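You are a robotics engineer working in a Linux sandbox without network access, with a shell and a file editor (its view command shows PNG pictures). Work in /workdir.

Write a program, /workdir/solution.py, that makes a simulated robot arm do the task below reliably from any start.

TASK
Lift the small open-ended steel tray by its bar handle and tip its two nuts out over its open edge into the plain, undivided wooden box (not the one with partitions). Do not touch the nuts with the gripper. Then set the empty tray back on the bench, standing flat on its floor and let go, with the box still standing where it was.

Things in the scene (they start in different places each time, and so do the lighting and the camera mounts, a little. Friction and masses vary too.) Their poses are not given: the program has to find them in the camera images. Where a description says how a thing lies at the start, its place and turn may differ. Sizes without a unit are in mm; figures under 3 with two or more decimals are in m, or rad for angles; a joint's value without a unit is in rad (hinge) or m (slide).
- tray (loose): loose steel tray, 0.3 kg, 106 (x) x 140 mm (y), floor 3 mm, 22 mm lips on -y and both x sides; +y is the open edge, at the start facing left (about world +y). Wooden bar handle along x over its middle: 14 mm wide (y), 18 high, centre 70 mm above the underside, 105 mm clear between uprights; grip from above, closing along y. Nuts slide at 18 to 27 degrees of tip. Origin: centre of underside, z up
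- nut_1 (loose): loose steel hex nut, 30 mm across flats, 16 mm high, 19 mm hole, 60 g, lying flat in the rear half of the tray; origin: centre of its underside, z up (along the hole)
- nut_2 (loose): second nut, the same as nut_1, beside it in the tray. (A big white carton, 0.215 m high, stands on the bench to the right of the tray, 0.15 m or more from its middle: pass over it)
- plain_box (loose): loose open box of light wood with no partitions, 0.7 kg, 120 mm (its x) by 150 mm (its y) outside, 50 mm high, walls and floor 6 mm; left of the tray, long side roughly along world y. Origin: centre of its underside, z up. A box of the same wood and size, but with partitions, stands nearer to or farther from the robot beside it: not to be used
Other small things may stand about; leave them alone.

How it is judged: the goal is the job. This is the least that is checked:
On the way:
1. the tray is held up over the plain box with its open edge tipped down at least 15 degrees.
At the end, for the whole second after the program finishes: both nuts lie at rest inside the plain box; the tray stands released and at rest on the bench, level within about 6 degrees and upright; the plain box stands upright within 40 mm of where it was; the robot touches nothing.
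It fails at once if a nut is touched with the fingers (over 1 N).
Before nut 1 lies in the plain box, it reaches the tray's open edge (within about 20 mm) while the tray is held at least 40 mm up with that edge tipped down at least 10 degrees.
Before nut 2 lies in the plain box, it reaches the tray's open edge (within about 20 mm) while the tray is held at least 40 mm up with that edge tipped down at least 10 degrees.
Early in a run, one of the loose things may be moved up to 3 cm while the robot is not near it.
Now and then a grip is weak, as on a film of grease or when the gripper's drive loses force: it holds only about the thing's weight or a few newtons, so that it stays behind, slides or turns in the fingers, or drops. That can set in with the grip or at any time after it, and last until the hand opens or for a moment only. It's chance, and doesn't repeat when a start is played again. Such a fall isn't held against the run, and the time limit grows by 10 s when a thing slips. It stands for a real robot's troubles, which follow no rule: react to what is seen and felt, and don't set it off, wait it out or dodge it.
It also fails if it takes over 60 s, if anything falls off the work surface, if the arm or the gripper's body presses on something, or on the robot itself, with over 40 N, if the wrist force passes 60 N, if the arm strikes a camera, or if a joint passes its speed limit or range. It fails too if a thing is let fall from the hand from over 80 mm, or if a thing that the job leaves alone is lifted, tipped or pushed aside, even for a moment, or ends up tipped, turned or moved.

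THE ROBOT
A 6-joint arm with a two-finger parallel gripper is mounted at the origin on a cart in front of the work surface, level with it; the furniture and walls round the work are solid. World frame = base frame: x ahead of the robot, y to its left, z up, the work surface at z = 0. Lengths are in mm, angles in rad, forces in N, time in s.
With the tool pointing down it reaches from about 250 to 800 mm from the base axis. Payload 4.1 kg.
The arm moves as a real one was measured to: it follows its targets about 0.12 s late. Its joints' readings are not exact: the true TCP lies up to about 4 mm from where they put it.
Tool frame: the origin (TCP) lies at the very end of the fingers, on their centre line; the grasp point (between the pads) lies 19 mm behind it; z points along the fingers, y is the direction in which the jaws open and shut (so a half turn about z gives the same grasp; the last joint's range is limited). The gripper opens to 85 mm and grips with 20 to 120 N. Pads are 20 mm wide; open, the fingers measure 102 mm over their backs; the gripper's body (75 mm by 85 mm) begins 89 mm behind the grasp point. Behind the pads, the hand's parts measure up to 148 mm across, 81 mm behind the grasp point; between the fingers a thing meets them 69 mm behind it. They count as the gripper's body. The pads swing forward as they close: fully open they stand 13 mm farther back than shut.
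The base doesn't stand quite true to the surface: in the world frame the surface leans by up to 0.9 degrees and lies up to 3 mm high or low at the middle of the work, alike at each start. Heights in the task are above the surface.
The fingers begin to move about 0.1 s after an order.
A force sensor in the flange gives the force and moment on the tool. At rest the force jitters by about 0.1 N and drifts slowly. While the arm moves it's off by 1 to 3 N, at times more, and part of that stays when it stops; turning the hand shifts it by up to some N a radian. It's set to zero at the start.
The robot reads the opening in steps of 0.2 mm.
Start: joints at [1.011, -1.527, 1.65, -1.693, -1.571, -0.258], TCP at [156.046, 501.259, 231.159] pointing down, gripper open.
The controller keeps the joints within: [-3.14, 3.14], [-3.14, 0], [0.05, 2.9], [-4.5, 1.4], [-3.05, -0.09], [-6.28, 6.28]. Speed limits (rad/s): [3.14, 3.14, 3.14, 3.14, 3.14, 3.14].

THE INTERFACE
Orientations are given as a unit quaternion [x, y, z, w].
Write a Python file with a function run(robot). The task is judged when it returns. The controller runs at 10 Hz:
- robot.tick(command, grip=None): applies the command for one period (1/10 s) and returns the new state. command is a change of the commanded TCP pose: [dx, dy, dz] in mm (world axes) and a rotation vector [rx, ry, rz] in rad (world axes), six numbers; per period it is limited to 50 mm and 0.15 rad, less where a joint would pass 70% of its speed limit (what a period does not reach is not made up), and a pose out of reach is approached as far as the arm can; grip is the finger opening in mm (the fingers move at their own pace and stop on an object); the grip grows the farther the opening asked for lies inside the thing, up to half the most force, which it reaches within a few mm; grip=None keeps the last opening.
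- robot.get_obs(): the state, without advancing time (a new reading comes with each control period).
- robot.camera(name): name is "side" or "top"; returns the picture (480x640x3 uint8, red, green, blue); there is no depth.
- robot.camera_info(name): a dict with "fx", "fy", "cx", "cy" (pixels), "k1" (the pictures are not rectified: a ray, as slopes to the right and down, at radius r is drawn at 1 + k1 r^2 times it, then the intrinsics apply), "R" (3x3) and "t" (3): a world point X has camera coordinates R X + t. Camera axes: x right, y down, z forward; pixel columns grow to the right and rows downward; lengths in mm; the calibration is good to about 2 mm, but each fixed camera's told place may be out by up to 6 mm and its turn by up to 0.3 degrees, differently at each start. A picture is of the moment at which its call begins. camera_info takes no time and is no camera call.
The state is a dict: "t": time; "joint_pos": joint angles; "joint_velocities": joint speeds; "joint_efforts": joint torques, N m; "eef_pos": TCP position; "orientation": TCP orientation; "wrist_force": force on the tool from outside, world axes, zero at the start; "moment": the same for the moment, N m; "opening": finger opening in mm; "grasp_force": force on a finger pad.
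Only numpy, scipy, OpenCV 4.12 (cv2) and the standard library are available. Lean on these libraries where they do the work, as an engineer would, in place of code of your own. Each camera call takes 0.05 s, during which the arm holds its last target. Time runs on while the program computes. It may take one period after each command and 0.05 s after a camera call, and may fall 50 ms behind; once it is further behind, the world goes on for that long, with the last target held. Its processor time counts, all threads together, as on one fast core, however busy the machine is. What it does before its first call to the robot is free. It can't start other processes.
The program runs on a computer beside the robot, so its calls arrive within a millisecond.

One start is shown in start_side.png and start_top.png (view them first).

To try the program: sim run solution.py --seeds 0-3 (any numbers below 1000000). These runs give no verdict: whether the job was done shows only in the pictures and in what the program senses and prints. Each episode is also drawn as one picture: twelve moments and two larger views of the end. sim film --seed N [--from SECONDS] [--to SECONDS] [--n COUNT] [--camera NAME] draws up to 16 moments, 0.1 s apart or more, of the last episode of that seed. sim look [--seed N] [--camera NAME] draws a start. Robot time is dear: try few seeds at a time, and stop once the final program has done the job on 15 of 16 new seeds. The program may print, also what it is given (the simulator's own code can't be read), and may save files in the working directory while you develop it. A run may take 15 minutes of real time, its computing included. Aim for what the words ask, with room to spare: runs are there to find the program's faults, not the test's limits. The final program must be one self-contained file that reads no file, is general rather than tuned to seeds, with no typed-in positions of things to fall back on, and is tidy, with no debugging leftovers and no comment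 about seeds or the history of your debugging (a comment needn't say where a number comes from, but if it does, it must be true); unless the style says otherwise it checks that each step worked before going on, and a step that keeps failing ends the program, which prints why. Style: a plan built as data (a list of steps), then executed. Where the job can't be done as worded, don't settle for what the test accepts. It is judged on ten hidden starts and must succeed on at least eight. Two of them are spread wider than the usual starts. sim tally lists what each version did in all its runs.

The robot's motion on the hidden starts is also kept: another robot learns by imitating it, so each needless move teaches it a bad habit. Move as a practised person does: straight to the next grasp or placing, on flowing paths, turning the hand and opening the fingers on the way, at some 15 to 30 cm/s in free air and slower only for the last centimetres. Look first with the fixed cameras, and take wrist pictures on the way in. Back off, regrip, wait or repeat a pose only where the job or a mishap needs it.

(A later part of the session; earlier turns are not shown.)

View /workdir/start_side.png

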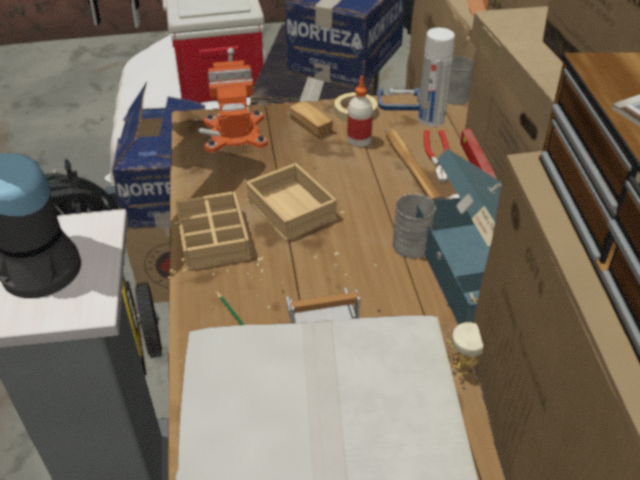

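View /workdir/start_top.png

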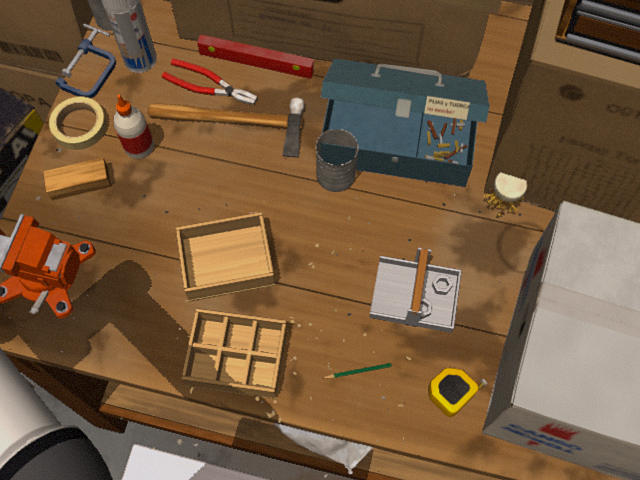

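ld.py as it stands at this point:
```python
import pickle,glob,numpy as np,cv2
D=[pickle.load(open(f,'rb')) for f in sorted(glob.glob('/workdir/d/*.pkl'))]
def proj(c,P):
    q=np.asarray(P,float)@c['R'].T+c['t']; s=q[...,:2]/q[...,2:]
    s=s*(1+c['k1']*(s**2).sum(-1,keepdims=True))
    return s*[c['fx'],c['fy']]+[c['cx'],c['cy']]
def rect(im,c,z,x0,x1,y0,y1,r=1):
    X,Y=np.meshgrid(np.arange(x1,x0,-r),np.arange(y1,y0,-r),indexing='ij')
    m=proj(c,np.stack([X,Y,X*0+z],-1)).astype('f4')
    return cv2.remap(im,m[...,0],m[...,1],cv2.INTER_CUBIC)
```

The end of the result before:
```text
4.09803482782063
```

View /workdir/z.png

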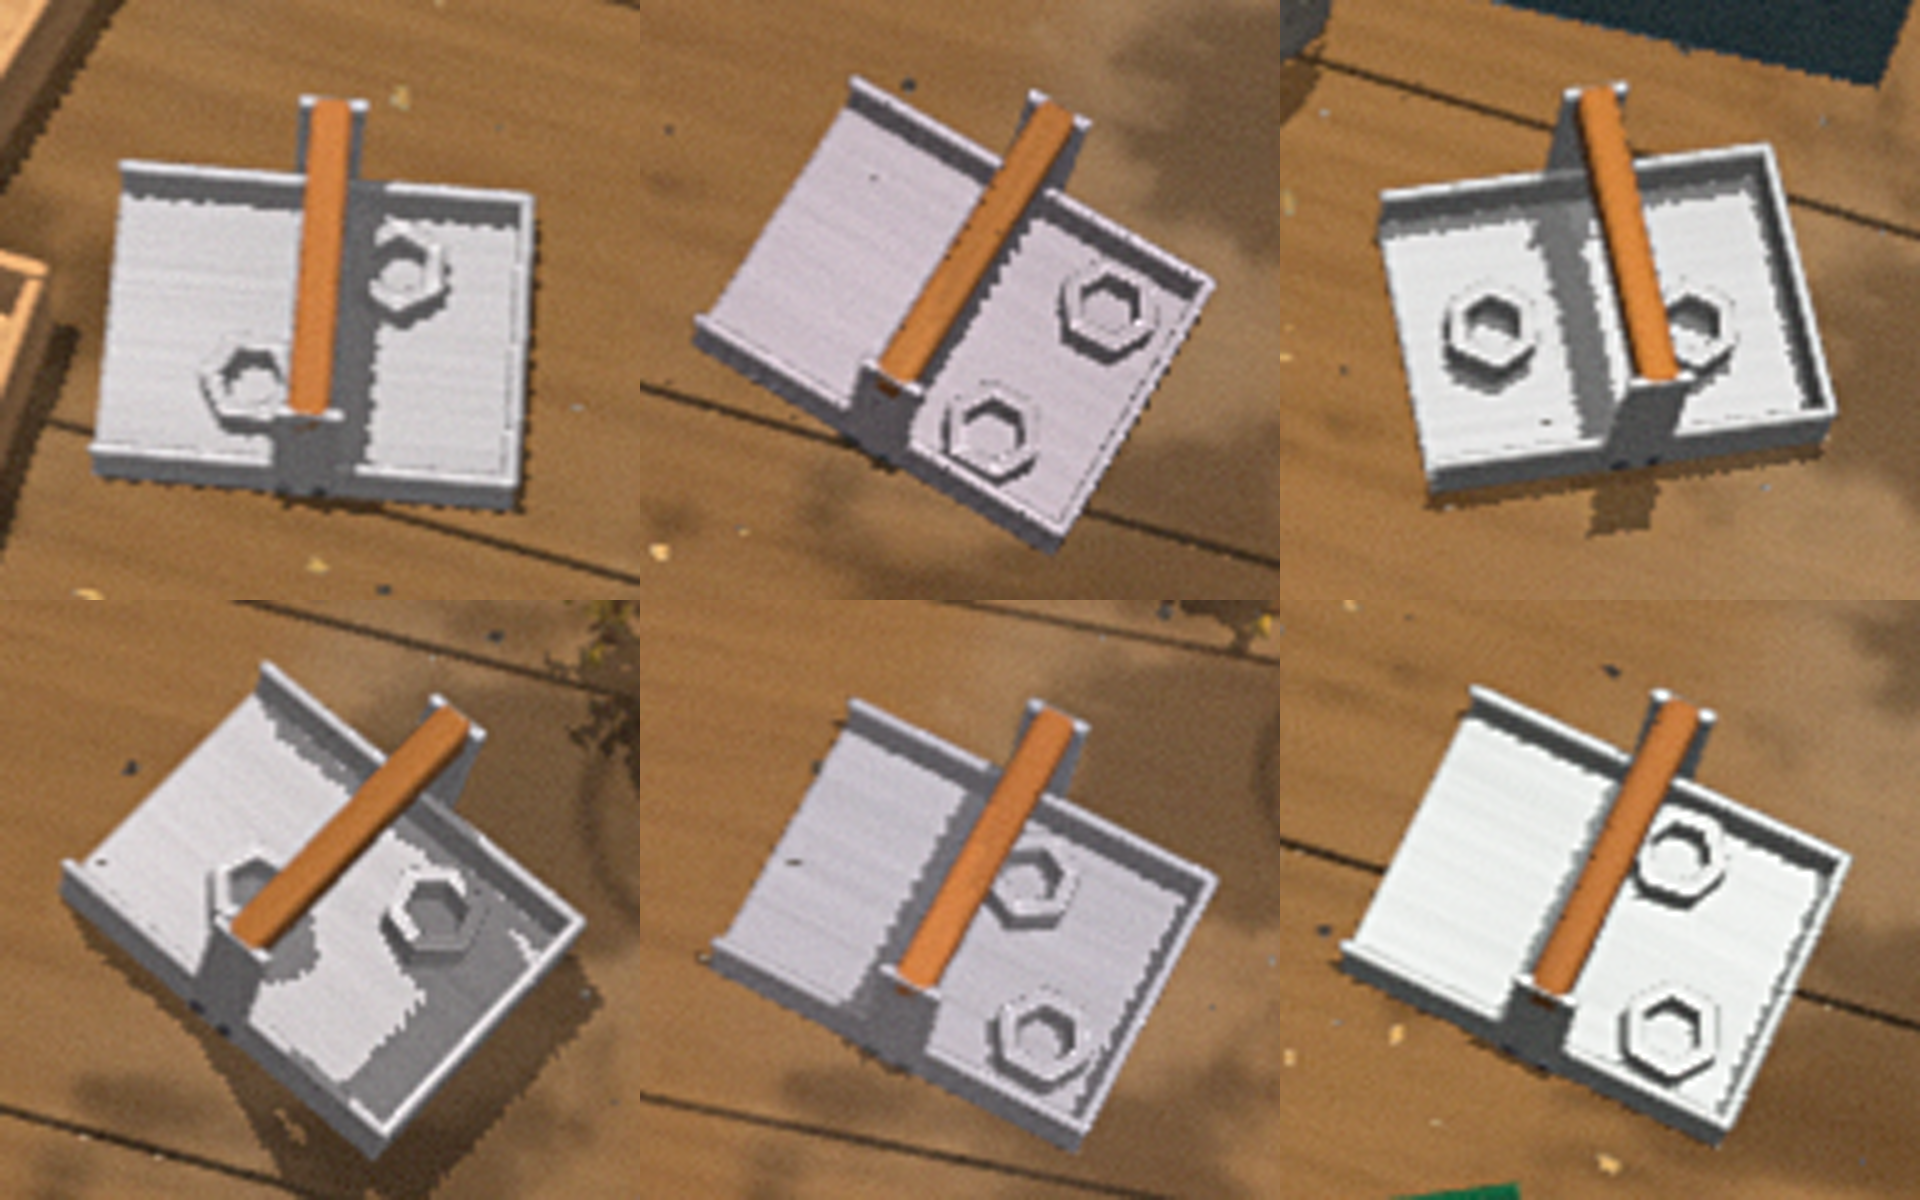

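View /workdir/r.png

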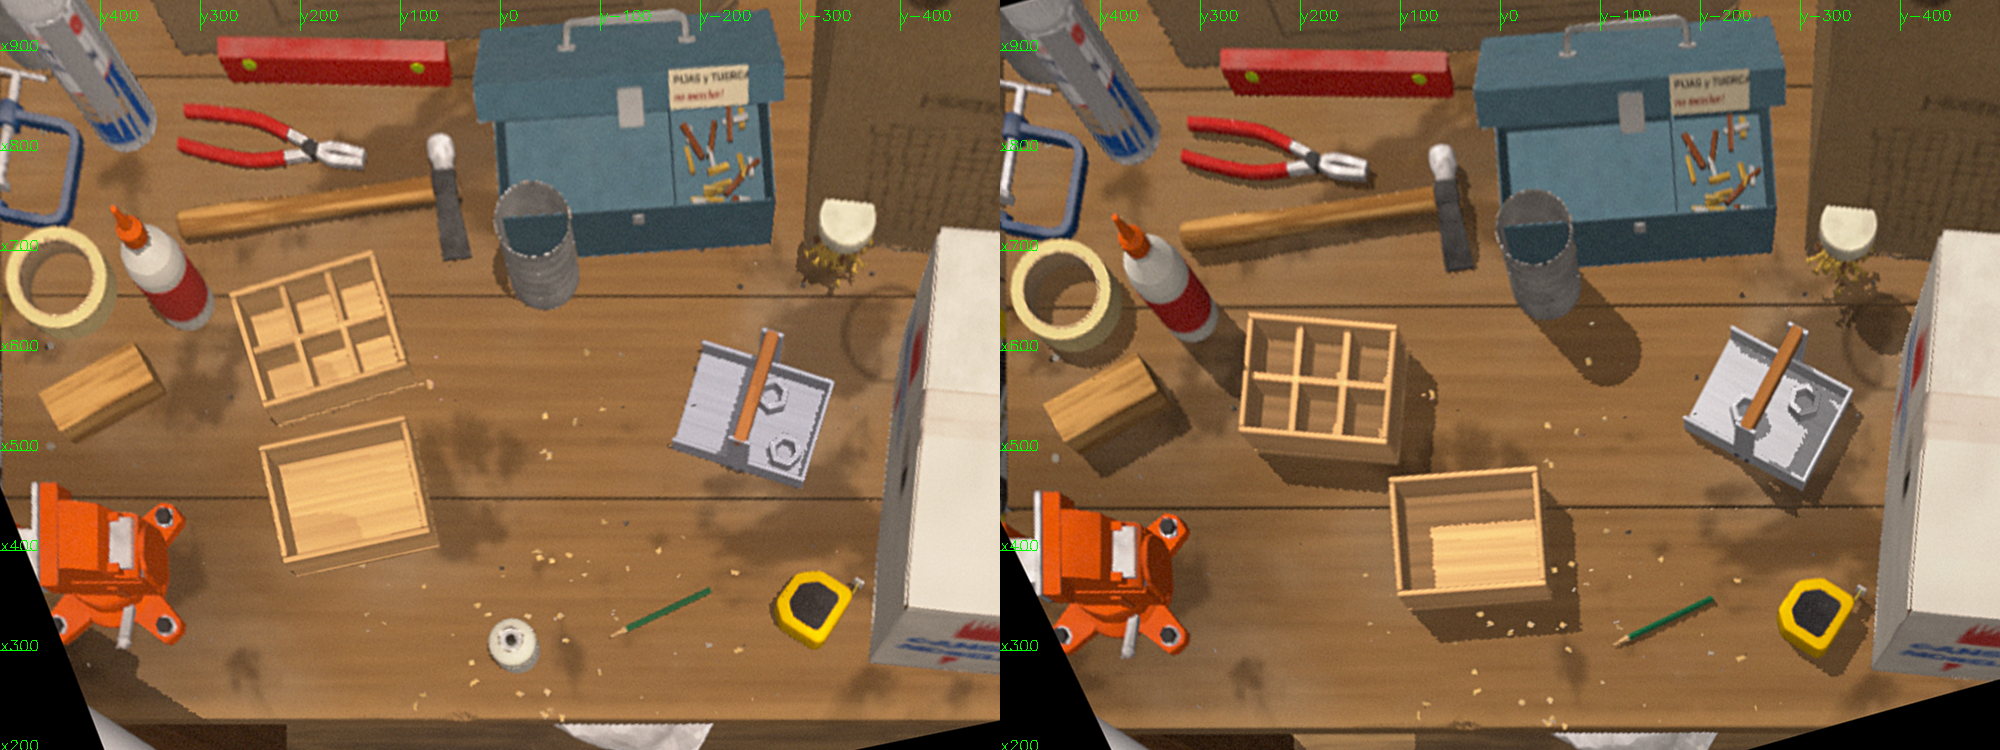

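```bash
cd /workdir; cat > vis.py <<'E'
import itertools
from dataclasses import dataclass, field

import cv2
import numpy as np
from scipy.optimize import least_squares
from scipy.spatial.transform import Rotation

cv2.setNumThreads(1)


# ---------------------------------------------------------------- geometry

@dataclass(frozen=True)
class Pose:
    p: np.ndarray
    r: Rotation

    @staticmethod
    def of(x, y, z, yaw=0.0, tip=0.0):
        """A pose turned by `yaw` about the vertical, with its +y side down by `tip`."""
        return Pose(np.array([x, y, z], float), Rotation.from_euler("ZX", [yaw, -tip]))

    def __mul__(self, other):
        return Pose(self.apply(other.p), self.r * other.r)

    def apply(self, points):
        return self.r.apply(points) + self.p

    def inv(self):
        return Pose(-self.r.inv().apply(self.p), self.r.inv())

    def moved(self, offset):
        return Pose(self.p + offset, self.r)

    @property
    def yaw(self):
        x_axis = self.r.apply([1.0, 0.0, 0.0])
        return np.arctan2(x_axis[1], x_axis[0])

    @property
    def tilt(self):
        return np.arccos(np.clip(self.r.as_matrix()[2, 2], -1, 1))


class Model:
    """A thing made of blocks, with sample points along the edges that show in a picture."""

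    def __init__(self, blocks, edges, feature, contrast):
        self.lo, self.hi = (np.array([b[i] for b in blocks], float) for i in (0, 1))
        self.marked = np.array([b[2] for b in blocks])
        self.feature, self.contrast = feature, contrast
        points, directions = [], []
        for a, b in edges:
            length = np.linalg.norm(b - a)
            n = int(length // 7)
            points += [a + (b - a) * (i + 0.5) / n for i in range(n)]
            directions += [(b - a) / length] * n
        self.points, self.directions = np.array(points), np.array(directions)

    def cast(self, eye, targets):
        """For rays from `eye` through `targets`: does each hit a marked block first, and where?"""
        rays = targets - eye
        a = (self.lo[:, None] - eye) / (rays + 1e-9)
        b = (self.hi[:, None] - eye) / (rays + 1e-9)
        enter, leave = np.minimum(a, b).max(2), np.maximum(a, b).min(2)
        enter[enter > leave] = np.inf
        depth = enter.min(0)
        hit = np.isfinite(depth)
        return hit & self.marked[enter.argmin(0)], (depth - 1) * np.linalg.norm(rays, axis=1)

    def outline(self, pose, eye):
        """Visible points on the border of the marked blocks, and outward normals (world axes)."""
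        eye = pose.inv().apply(eye)
        normals = np.cross(self.directions, self.points - eye)
        normals /= np.linalg.norm(normals, axis=1, keepdims=True)
        ahead, behind = (self.cast(eye, self.points + s * normals) for s in (0.7, -0.7))
        keep = (ahead[0] != behind[0]) & (np.minimum(ahead[1], behind[1]) > -6)
        normals[ahead[0]] *= -1
        return self.points[keep], pose.r.apply(normals[keep])


def block_edges(lo, hi):
    corners = np.array(list(itertools.product(*zip(lo, hi))), float)
    return [(a, b) for a, b in itertools.combinations(corners, 2) if np.count_nonzero(a - b) == 1]


def tray_model():
    steel = [((-53, -70, 0), (53, 70, 3)), ((-53, -70, 0), (53, -67, 23)),
             ((-53, -70, 0), (-50, 70, 23)), ((50, -70, 0), (53, 70, 23)),
             ((-55.5, -12, 0), (-52.5, 12, 80)), ((52.5, -12, 0), (55.5, 12, 80))]
    blocks = [(*b, True) for b in steel] + [((-52.5, -7, 61), (52.5, 7, 79), False)]
    return Model(blocks, [e for b in blocks for e in block_edges(*b[:2])], "steel", 0.4)


def box_model():
    rim = [((-60, -75, 49.9), (60, -69, 50)), ((-60, 69, 49.9), (60, 75, 50)),
           ((-60, -75, 49.9), (-54, 75, 50)), ((54, -75, 49.9), (60, 75, 50))]
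    edges = [e for b in rim for e in block_edges(*b) if e[0][2] == e[1][2] == 50]
    return Model([(*b, True) for b in rim], edges, "bright", 0.1)


TRAY, BOX = tray_model(), box_model()


# ---------------------------------------------------------------- vision

class View:
    """One picture with its calibration; `shift` is how far off the camera sees things."""

    def __init__(self, image, info, shift=(0.0, 0.0, 0.0)):
        self.info = info
        self.rot = np.asarray(info["R"])
        self.eye = -self.rot.T @ info["t"] - shift
        red, green, blue = cv2.split(image.astype(np.float32))
        warmth = (red - blue) / (red + blue + 1)
        lit = np.clip((green - 40) / 20, 0, 1)
        self.maps = {"steel": np.clip((0.33 - warmth) / 0.22, 0, 1) * lit,
                     "bright": np.log(red + green + 20)}

    def project(self, points):
        local = (points - self.eye) @ self.rot.T
        slope = local[..., :2] / local[..., 2:]
        slope *= 1 + self.info["k1"] * (slope ** 2).sum(-1, keepdims=True)
        return slope * [self.info["fx"], self.info["fy"]] + [self.info["cx"], self.info["cy"]]

    def sample(self, feature, points):
        """The feature's values at a 2-D array of world points."""
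        pixels = self.project(points).astype(np.float32)
        return cv2.remap(self.maps[feature], pixels, None, cv2.INTER_LINEAR,
                         borderMode=cv2.BORDER_REPLICATE)

    def edges(self, model, pose, reach):
        """Search across the model's outline for the picture's edges, up to `reach` mm away."""
        points, normals = model.outline(pose, self.eye)
        steps = np.arange(-reach - 2, reach + 2.1, 0.5)
        world = pose.apply(points)
        profile = self.sample(model.feature, world[:, None] + steps[:, None] * normals[:, None])
        fall = profile[:, :-8] - profile[:, 8:]
        steps = steps[4:-4]
        best = (fall * (1 - 0.4 * np.abs(steps) / reach)).argmax(1)
        peak = fall[np.arange(len(fall)), best]
        weight = np.maximum(fall - 0.6 * peak[:, None], 0) * (np.abs(steps - steps[best, None]) < 3)
        offset = weight @ steps / (weight.sum(1) + 1e-9)
        found = peak > model.contrast
        return points[found], normals[found], (world + offset[:, None] * normals)[found], len(points)


FLAT = (30, 30, 0, 0, 0, 0.5)
FREE = (30, 30, 30, 0.5, 0.5, 0.5)


def fit(model, pose, views, freedom=FLAT, reaches=(10, 5, 3)):
    """Pull a pose onto the pictures' edges; also returns the share of the outline that matches."""
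    freedom, start = np.array(freedom, float), pose
    free = freedom > 0

    def posed(values):
        step = np.zeros(6)
        step[free] = values * freedom[free]
        return Pose(start.p + start.r.apply(step[:3]), start.r * Rotation.from_rotvec(step[3:]))

    def misfit(values):
        return np.r_[((posed(values).apply(points) - seen) * normals).sum(1), values]

    values = np.zeros(free.sum())
    for reach in reaches:
        *matches, totals = zip(*(view.edges(model, pose, reach) for view in views))
        points, normals, seen = map(np.concatenate, matches)
        if len(points) < 15:
            return start, 0.0
        values = least_squares(misfit, values, loss="cauchy", f_scale=reach / 3,
                               ftol=1e-2, max_nfev=6).x
        pose = posed(values)
    return pose, np.sum(np.abs(misfit(values)[:len(points)]) < 1.5) / sum(totals)


CELL = 3.0
BENCH = np.stack(np.meshgrid(np.arange(220, 820, CELL), np.arange(-420, 450, CELL)), -1)


def bench_plane(height):
    return np.dstack([BENCH, np.full(BENCH.shape[:2], height)])


def scan(plan_view, score, height, count):
    """The best few flat poses of a pattern in a plan view, tried at all likely turns."""
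    size = int(np.hypot(*plan_view.shape))
    peaks = []
    for yaw in np.radians(np.arange(-60, 61, 5)):
        back = cv2.getRotationMatrix2D((size / 2, size / 2), -np.degrees(yaw), 1)
        back[:, 2] += (np.array(plan_view.shape[::-1]) - size) / 2
        turned = cv2.warpAffine(plan_view, back, (size, size), flags=cv2.INTER_LINEAR | cv2.WARP_INVERSE_MAP)
        scores = score(turned)
        for _ in range(count):
            _, value, _, cell = cv2.minMaxLoc(scores)
            x, y = BENCH[0, 0] + CELL * (back @ [*cell, 1])
            peaks.append((value, x, y, yaw))
            cv2.circle(scores, cell, int(70 / CELL), -1.0, -1)
    poses = []
    for _, x, y, yaw in sorted(peaks, reverse=True):
        if len(poses) < count and all(np.hypot(*(q.p[:2] - [x, y])) > 70 for q in poses):
            poses.append(Pose.of(x, y, height, yaw))
    return poses


def patch_means(image, size, offsets):
    """Means of `image` over a patch of `size` mm, taken at each of the (x, y) offsets."""
    mean = cv2.blur(image, tuple(int(s / CELL) | 1 for s in size))
    return [np.roll(mean, (-round(y / CELL), -round(x / CELL)), (0, 1)) for x, y in offsets]


def rim_score(ridges):
    sides = (patch_means(ridges, (3, 140), [(-57, 0), (57, 0)])
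             + patch_means(ridges, (110, 3), [(0, -72), (0, 72)]))
    return np.minimum.reduce(sides) + np.mean(sides, 0)


def tray_score(steel):
    inside = patch_means(steel, (100, 50), [(0, -42), (0, 42)])
    around = (patch_means(steel, (15, 130), [(-72, 0), (72, 0)])
              + patch_means(steel, (100, 15), [(0, -86), (0, 86)]))
    return np.minimum(*inside) - np.mean(around, 0)


def partition_contrast(view, box):
    """How much the partitioned box's dividers would stand out from their surroundings."""
    along = np.linspace(-1, 1, 30)[:, None, None]
    across = np.array([-7.0, 0.0, 7.0])[:, None]
    x, y, top = np.eye(3)[0], np.eye(3)[1], np.array([0, 0, 48])
    lines = [top + 60 * along * y + across * x] + [top + 45 * along * x + (across + s) * y for s in (-23, 23)]
    values = view.sample("bright", box.apply(np.concatenate(lines).reshape(-1, 3)).reshape(-1, 3, 3))
    return np.mean(values[:, 1] - values[:, [0, 2]].mean(1))


def find_boxes(view):
    plan_view = view.sample("bright", bench_plane(50))
    ridges = cv2.morphologyEx(plan_view, cv2.MORPH_TOPHAT, np.ones((5, 5)))
    ridges = np.minimum(ridges, 0.35) * (1 - view.sample("steel", bench_plane(50)))
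    return [fit(BOX, pose, [view], reaches=(5, 3)) for pose in scan(ridges, rim_score, 0, 3)]


def find_tray(view):
    poses = scan(view.sample("steel", bench_plane(12)), tray_score, 0, 2)
    return [fit(TRAY, pose, [view]) for pose in poses]
E
cat > tv.py <<'E'
from ld import D
from vis import *
import time
def draw(im,v,m,pose,col):
    pts,_=m.outline(pose,v.eye)
    for u in v.project(pose.apply(pts)): cv2.circle(im,tuple((u*2+.5).round().astype(int)),1,col,-1)
f=lambda p:'(%4.0f %4.0f %3.0f %5.1f)'%(*p.p,np.degrees(p.yaw))
if __name__=='__main__':
  out=[]
  for i,d in enumerate(D):
    t=time.process_time()
    top=View(d['top'],d['top_info']);side=View(d['side'],d['side_info'])
    B=find_boxes(top);T=find_tray(top);t=time.process_time()-t
    print(i,'%.2f'%t,*['%s q%.2f p%.2f'%(f(b),q,partition_contrast(top,b)) for b,q in B],'|',*['%s q%.2f'%(f(b),q) for b,q in T])
    S=[fit(BOX,b,[side],reaches=(16,10,5,3)) for b,q in B[:2]]+[fit(TRAY,T[0][0],[side],reaches=(16,10,5,3))]
    print('      side',*['%s %.1f q%.2f'%((s.p-b.p)[:2].round(1),np.degrees(s.yaw-b.yaw),q) for (s,q),(b,_) in zip(S,B[:2]+T[:1])])
    a=cv2.resize(d['top'][...,::-1],None,fx=2,fy=2);b=cv2.resize(d['side'][...,::-1],None,fx=2,fy=2)
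    for (s,_),(p,_),m in zip(S,B[:2]+T[:1],(BOX,BOX,TRAY)): draw(a,top,m,p,(0,255,0));draw(b,side,m,s,(0,255,0))
    out.append(np.hstack([a[240:740,150:1050],b[220:720,300:950]]))
  cv2.imwrite('o.png',np.vstack([out[k] for k in (0,10,11)]))
E
OMP_NUM_THREADS=1 python3 tv.py
```

View /workdir/o.png

```text
0 0.13 ( 453   84   0  -1.8) q0.85 p0.43 ( 620  110   0 -12.2) q0.81 p-0.00 ( 705   94   0  -8.5) q0.25 p-0.01 | ( 527  -80   0  11.1) q0.77 ( 744  -61   0  32.0) q0.13
      side [-8.  1.] 0.2 q0.78 [-9.6  2. ] 0.0 q0.78 [-8.6  1.3] 0.3 q0.64
1 0.12 ( 577  103   0 -22.2) q0.86 p0.47 ( 442  187   0 -22.5) q0.82 p0.01 ( 385  340   0  -0.2) q0.31 p0.01 | ( 582 -127   0  12.4) q0.80 ( 770  -54   0   2.4) q0.22
      side [  6.9 -11. ] -0.1 q0.88 [  7.5 -13.7] 0.0 q0.68 [ 5.5 -9.9] 0.3 q0.60
2 0.12 ( 389  216   0 -13.3) q0.88 p0.61 ( 521   83   0 -17.7) q0.83 p0.01 ( 397  317   0   2.2) q0.24 p0.06 | ( 607 -202   0  -6.8) q0.65 ( 749  -46   0  52.2) q0.14
      side [-3.8  2.1] 0.6 q0.74 [-3.7  5.4] 0.7 q0.71 [-2.4 16. ] 0.6 q0.25
3 0.13 ( 612  182   0   7.6) q0.85 p0.48 ( 472  110   0  15.3) q0.81 p0.01 ( 663  331   0   2.3) q0.24 p-0.02 | ( 524 -235   0 -15.4) q0.74 ( 741  -65   0  32.4) q0.12
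      side [ 2.5 -3.3] 0.2 q0.70 [ 2.6 -3.5] -0.1 q0.66 [1.1 8.9] -0.3 q0.22
4 0.12 ( 337  185   0 -21.9) q0.86 p0.51 ( 555   62   0   9.8) q0.88 p-0.00 ( 374  271   0 -25.1) q0.32 p0.16 | ( 500 -198   0  -2.2) q0.88 ( 789  -81   0 -28.3) q0.10
      side [-3.   3.4] 0.6 q0.67 [-1.4  7.5] 0.2 q0.56 [-0.4 12.1] 0.1 q0.29
5 0.11 ( 583  226   0  14.8) q0.85 p0.63 ( 382  208   0  12.9) q0.81 p0.01 ( 676  240   0   0.6) q0.18 p0.04 | ( 477  -82   0 -23.1) q0.88 ( 767  -73   0   0.3) q0.20
      side [2.4 0.1] 0.8 q0.61 [ 1.3 -3. ] 0.2 q0.65 [ 2.6 -1.8] 0.1 q0.67
6 0.11 ( 319  200   0   0.2) q0.84 p0.52 ( 509   95   0  11.2) q0.82 p0.00 ( 361  307   0 -35.4) q0.24 p0.03 | ( 547 -287   0   3.1) q0.66 ( 745  -47   0  51.6) q0.17
      side [7.3 3.3] -0.6 q0.77 [5.1 5.9] -0.3 q0.65 [0. 0.] 0.0 q0.00
7 0.12 ( 627  170   0   4.8) q0.84 p0.62 ( 470  147   0   0.7) q0.81 p0.01 ( 682  246   0 -14.1) q0.19 p-0.04 | ( 554 -154   0   6.0) q0.74 ( 792 -125   0 -25.9) q0.08
      side [-6.3  0.7] 0.3 q0.63 [-5.3 -1. ] -0.1 q0.67 [-6.7 10.6] -0.0 q0.39
8 0.11 ( 409  224   0  -4.3) q0.88 p0.58 ( 534   75   0 -19.2) q0.82 p0.00 ( 396  369   0  -2.7) q0.42 p0.08 | ( 616 -201   0  26.1) q0.69 ( 751  -47   0  50.4) q0.17
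      side [-14.5  -1.3] 0.6 q0.76 [-14.7   1.6] 0.6 q0.71 [-11.7  10.6] 0.9 q0.34
9 0.11 ( 608  139   0 -11.3) q0.87 p0.48 ( 412  133   0   0.6) q0.80 p0.00 ( 389  277   0   0.5) q0.37 p-0.02 | ( 507 -143   0  13.1) q0.75 ( 745  -52   0 -72.7) q0.05
      side [-0.1 -6.5] -0.1 q0.76 [ 1.2 -8.5] -0.1 q0.79 [ 0.  -4.7] 0.3 q0.45
10 0.12 ( 622  183   0  16.9) q0.89 p0.27 ( 461  156   0  12.0) q0.79 p0.00 ( 702  207   0  16.8) q0.29 p0.05 | ( 552 -255   0 -17.2) q0.72 ( 739  -61   0  30.2) q0.13
      side [-3.4 13.2] 0.4 q0.64 [-2.9  9.7] 0.4 q0.71 [-0.7 16.4] 1.0 q0.17
11 0.12 ( 572  183   0  -5.0) q0.98 p0.55 ( 420   33   0   4.4) q0.85 p0.03 ( 581  276   0  -5.1) q0.48 p0.29 | ( 560 -269   0 -28.1) q0.74 ( 775 -208   0   4.1) q0.32
      side [ 9.8 11.7] 0.3 q0.70 [8.6 6.3] 0.1 q0.72 [0. 0.] 0.0 q0.00
12 0.12 ( 399   68   0  -6.5) q0.90 p0.53 ( 584  170   0 -19.5) q0.82 p-0.01 ( 686  243   0  -0.2) q0.17 p0.00 | ( 474 -209   0  -9.3) q0.75 ( 743  -32   0 -54.2) q0.13
      side [-7.  -2.8] 0.6 q0.81 [-9.4 -1.7] 0.7 q0.70 [-5.9  7.8] 1.0 q0.19
13 0.12 ( 493  193   0   6.9) q0.86 p0.44 ( 566   -3   0   9.3) q0.83 p-0.00 ( 481  287   0   7.2) q0.36 p0.25 | ( 599 -258   0  -9.0) q0.70 ( 745  -62   0  29.9) q0.13
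      side [-8.6  0.2] 0.0 q0.66 [-9.3  0.8] 0.0 q0.69 [-7.  14.2] 3.9 q0.23
14 0.12 ( 612  186   0   5.8) q0.85 p0.40 ( 443  203   0   1.1) q0.81 p-0.02 ( 542  219   0  14.7) q0.17 p-0.02 | ( 515 -200   0  -8.4) q0.71 ( 738  -55   0  31.3) q0.12
      side [ -1.5 -12.5] 0.1 q0.75 [ -0.1 -15.4] -0.0 q0.78 [-2.8 -4.1] -0.5 q0.25
15 0.13 ( 616  156   0  16.3) q0.93 p0.47 ( 416  142   0 -16.7) q0.85 p-0.01 ( 643   63   0  16.2) q0.44 p0.13 | ( 507  -99   0   2.7) q0.77 ( 744  -35   0 -58.8) q0.13
      side [-1.5 -3.5] 0.1 q0.63 [-0.2 -6.5] 0.3 q0.65 [-1.9 -2.3] -0.2 q0.55
16 0.12 ( 327  203   0  13.0) q0.88 p0.63 ( 517  213   0  41.2) q0.88 p-0.00 ( 379  262   0 -34.7) q0.18 p-0.01 | ( 510 -124   0  -5.0) q0.79 ( 741  -38   0 -53.4) q0.10
      side [ 5.8 -4.4] -0.0 q0.77 [ 3.2 -1.9] 0.6 q0.53 [2.9 1.5] 0.4 q0.48
17 0.12 ( 459   54   0  -1.3) q0.85 p0.47 ( 537  231   0 -13.7) q0.81 p-0.00 ( 569  371   0 -12.9) q0.33 p-0.00 | ( 599 -186   0   8.3) q0.77 ( 778  -60   0  -7.9) q0.18
      side [ 0.8 -9.5] 0.1 q0.80 [ -0.1 -11.2] 0.1 q0.70 [ 0.7 -0.2] 0.4 q0.29
18 0.12 ( 585  213   0  22.3) q0.88 p0.50 ( 410  171   0 -20.1) q0.90 p0.00 ( 371  326   0  -8.4) q0.19 p-0.00 | ( 543 -146   0 -22.1) q0.92 ( 749  -40   0 -60.0) q0.00
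      side [-2.   8.6] 0.3 q0.53 [-2.9  4.2] 0.5 q0.68 [-2.9 12.3] -0.8 q0.42
19 0.13 ( 613  178   0  14.6) q0.92 p0.44 ( 445   76   0 -28.9) q0.91 p0.01 ( 696  198   0  12.0) q0.29 p0.06 | ( 536 -136   0 -40.5) q0.88 ( 747  -36   0 -65.3) q0.08
      side [-1.8 -5. ] 0.4 q0.74 [-1.  -8.3] 0.5 q0.74 [-3.3 -6.1] -0.6 q0.54
```

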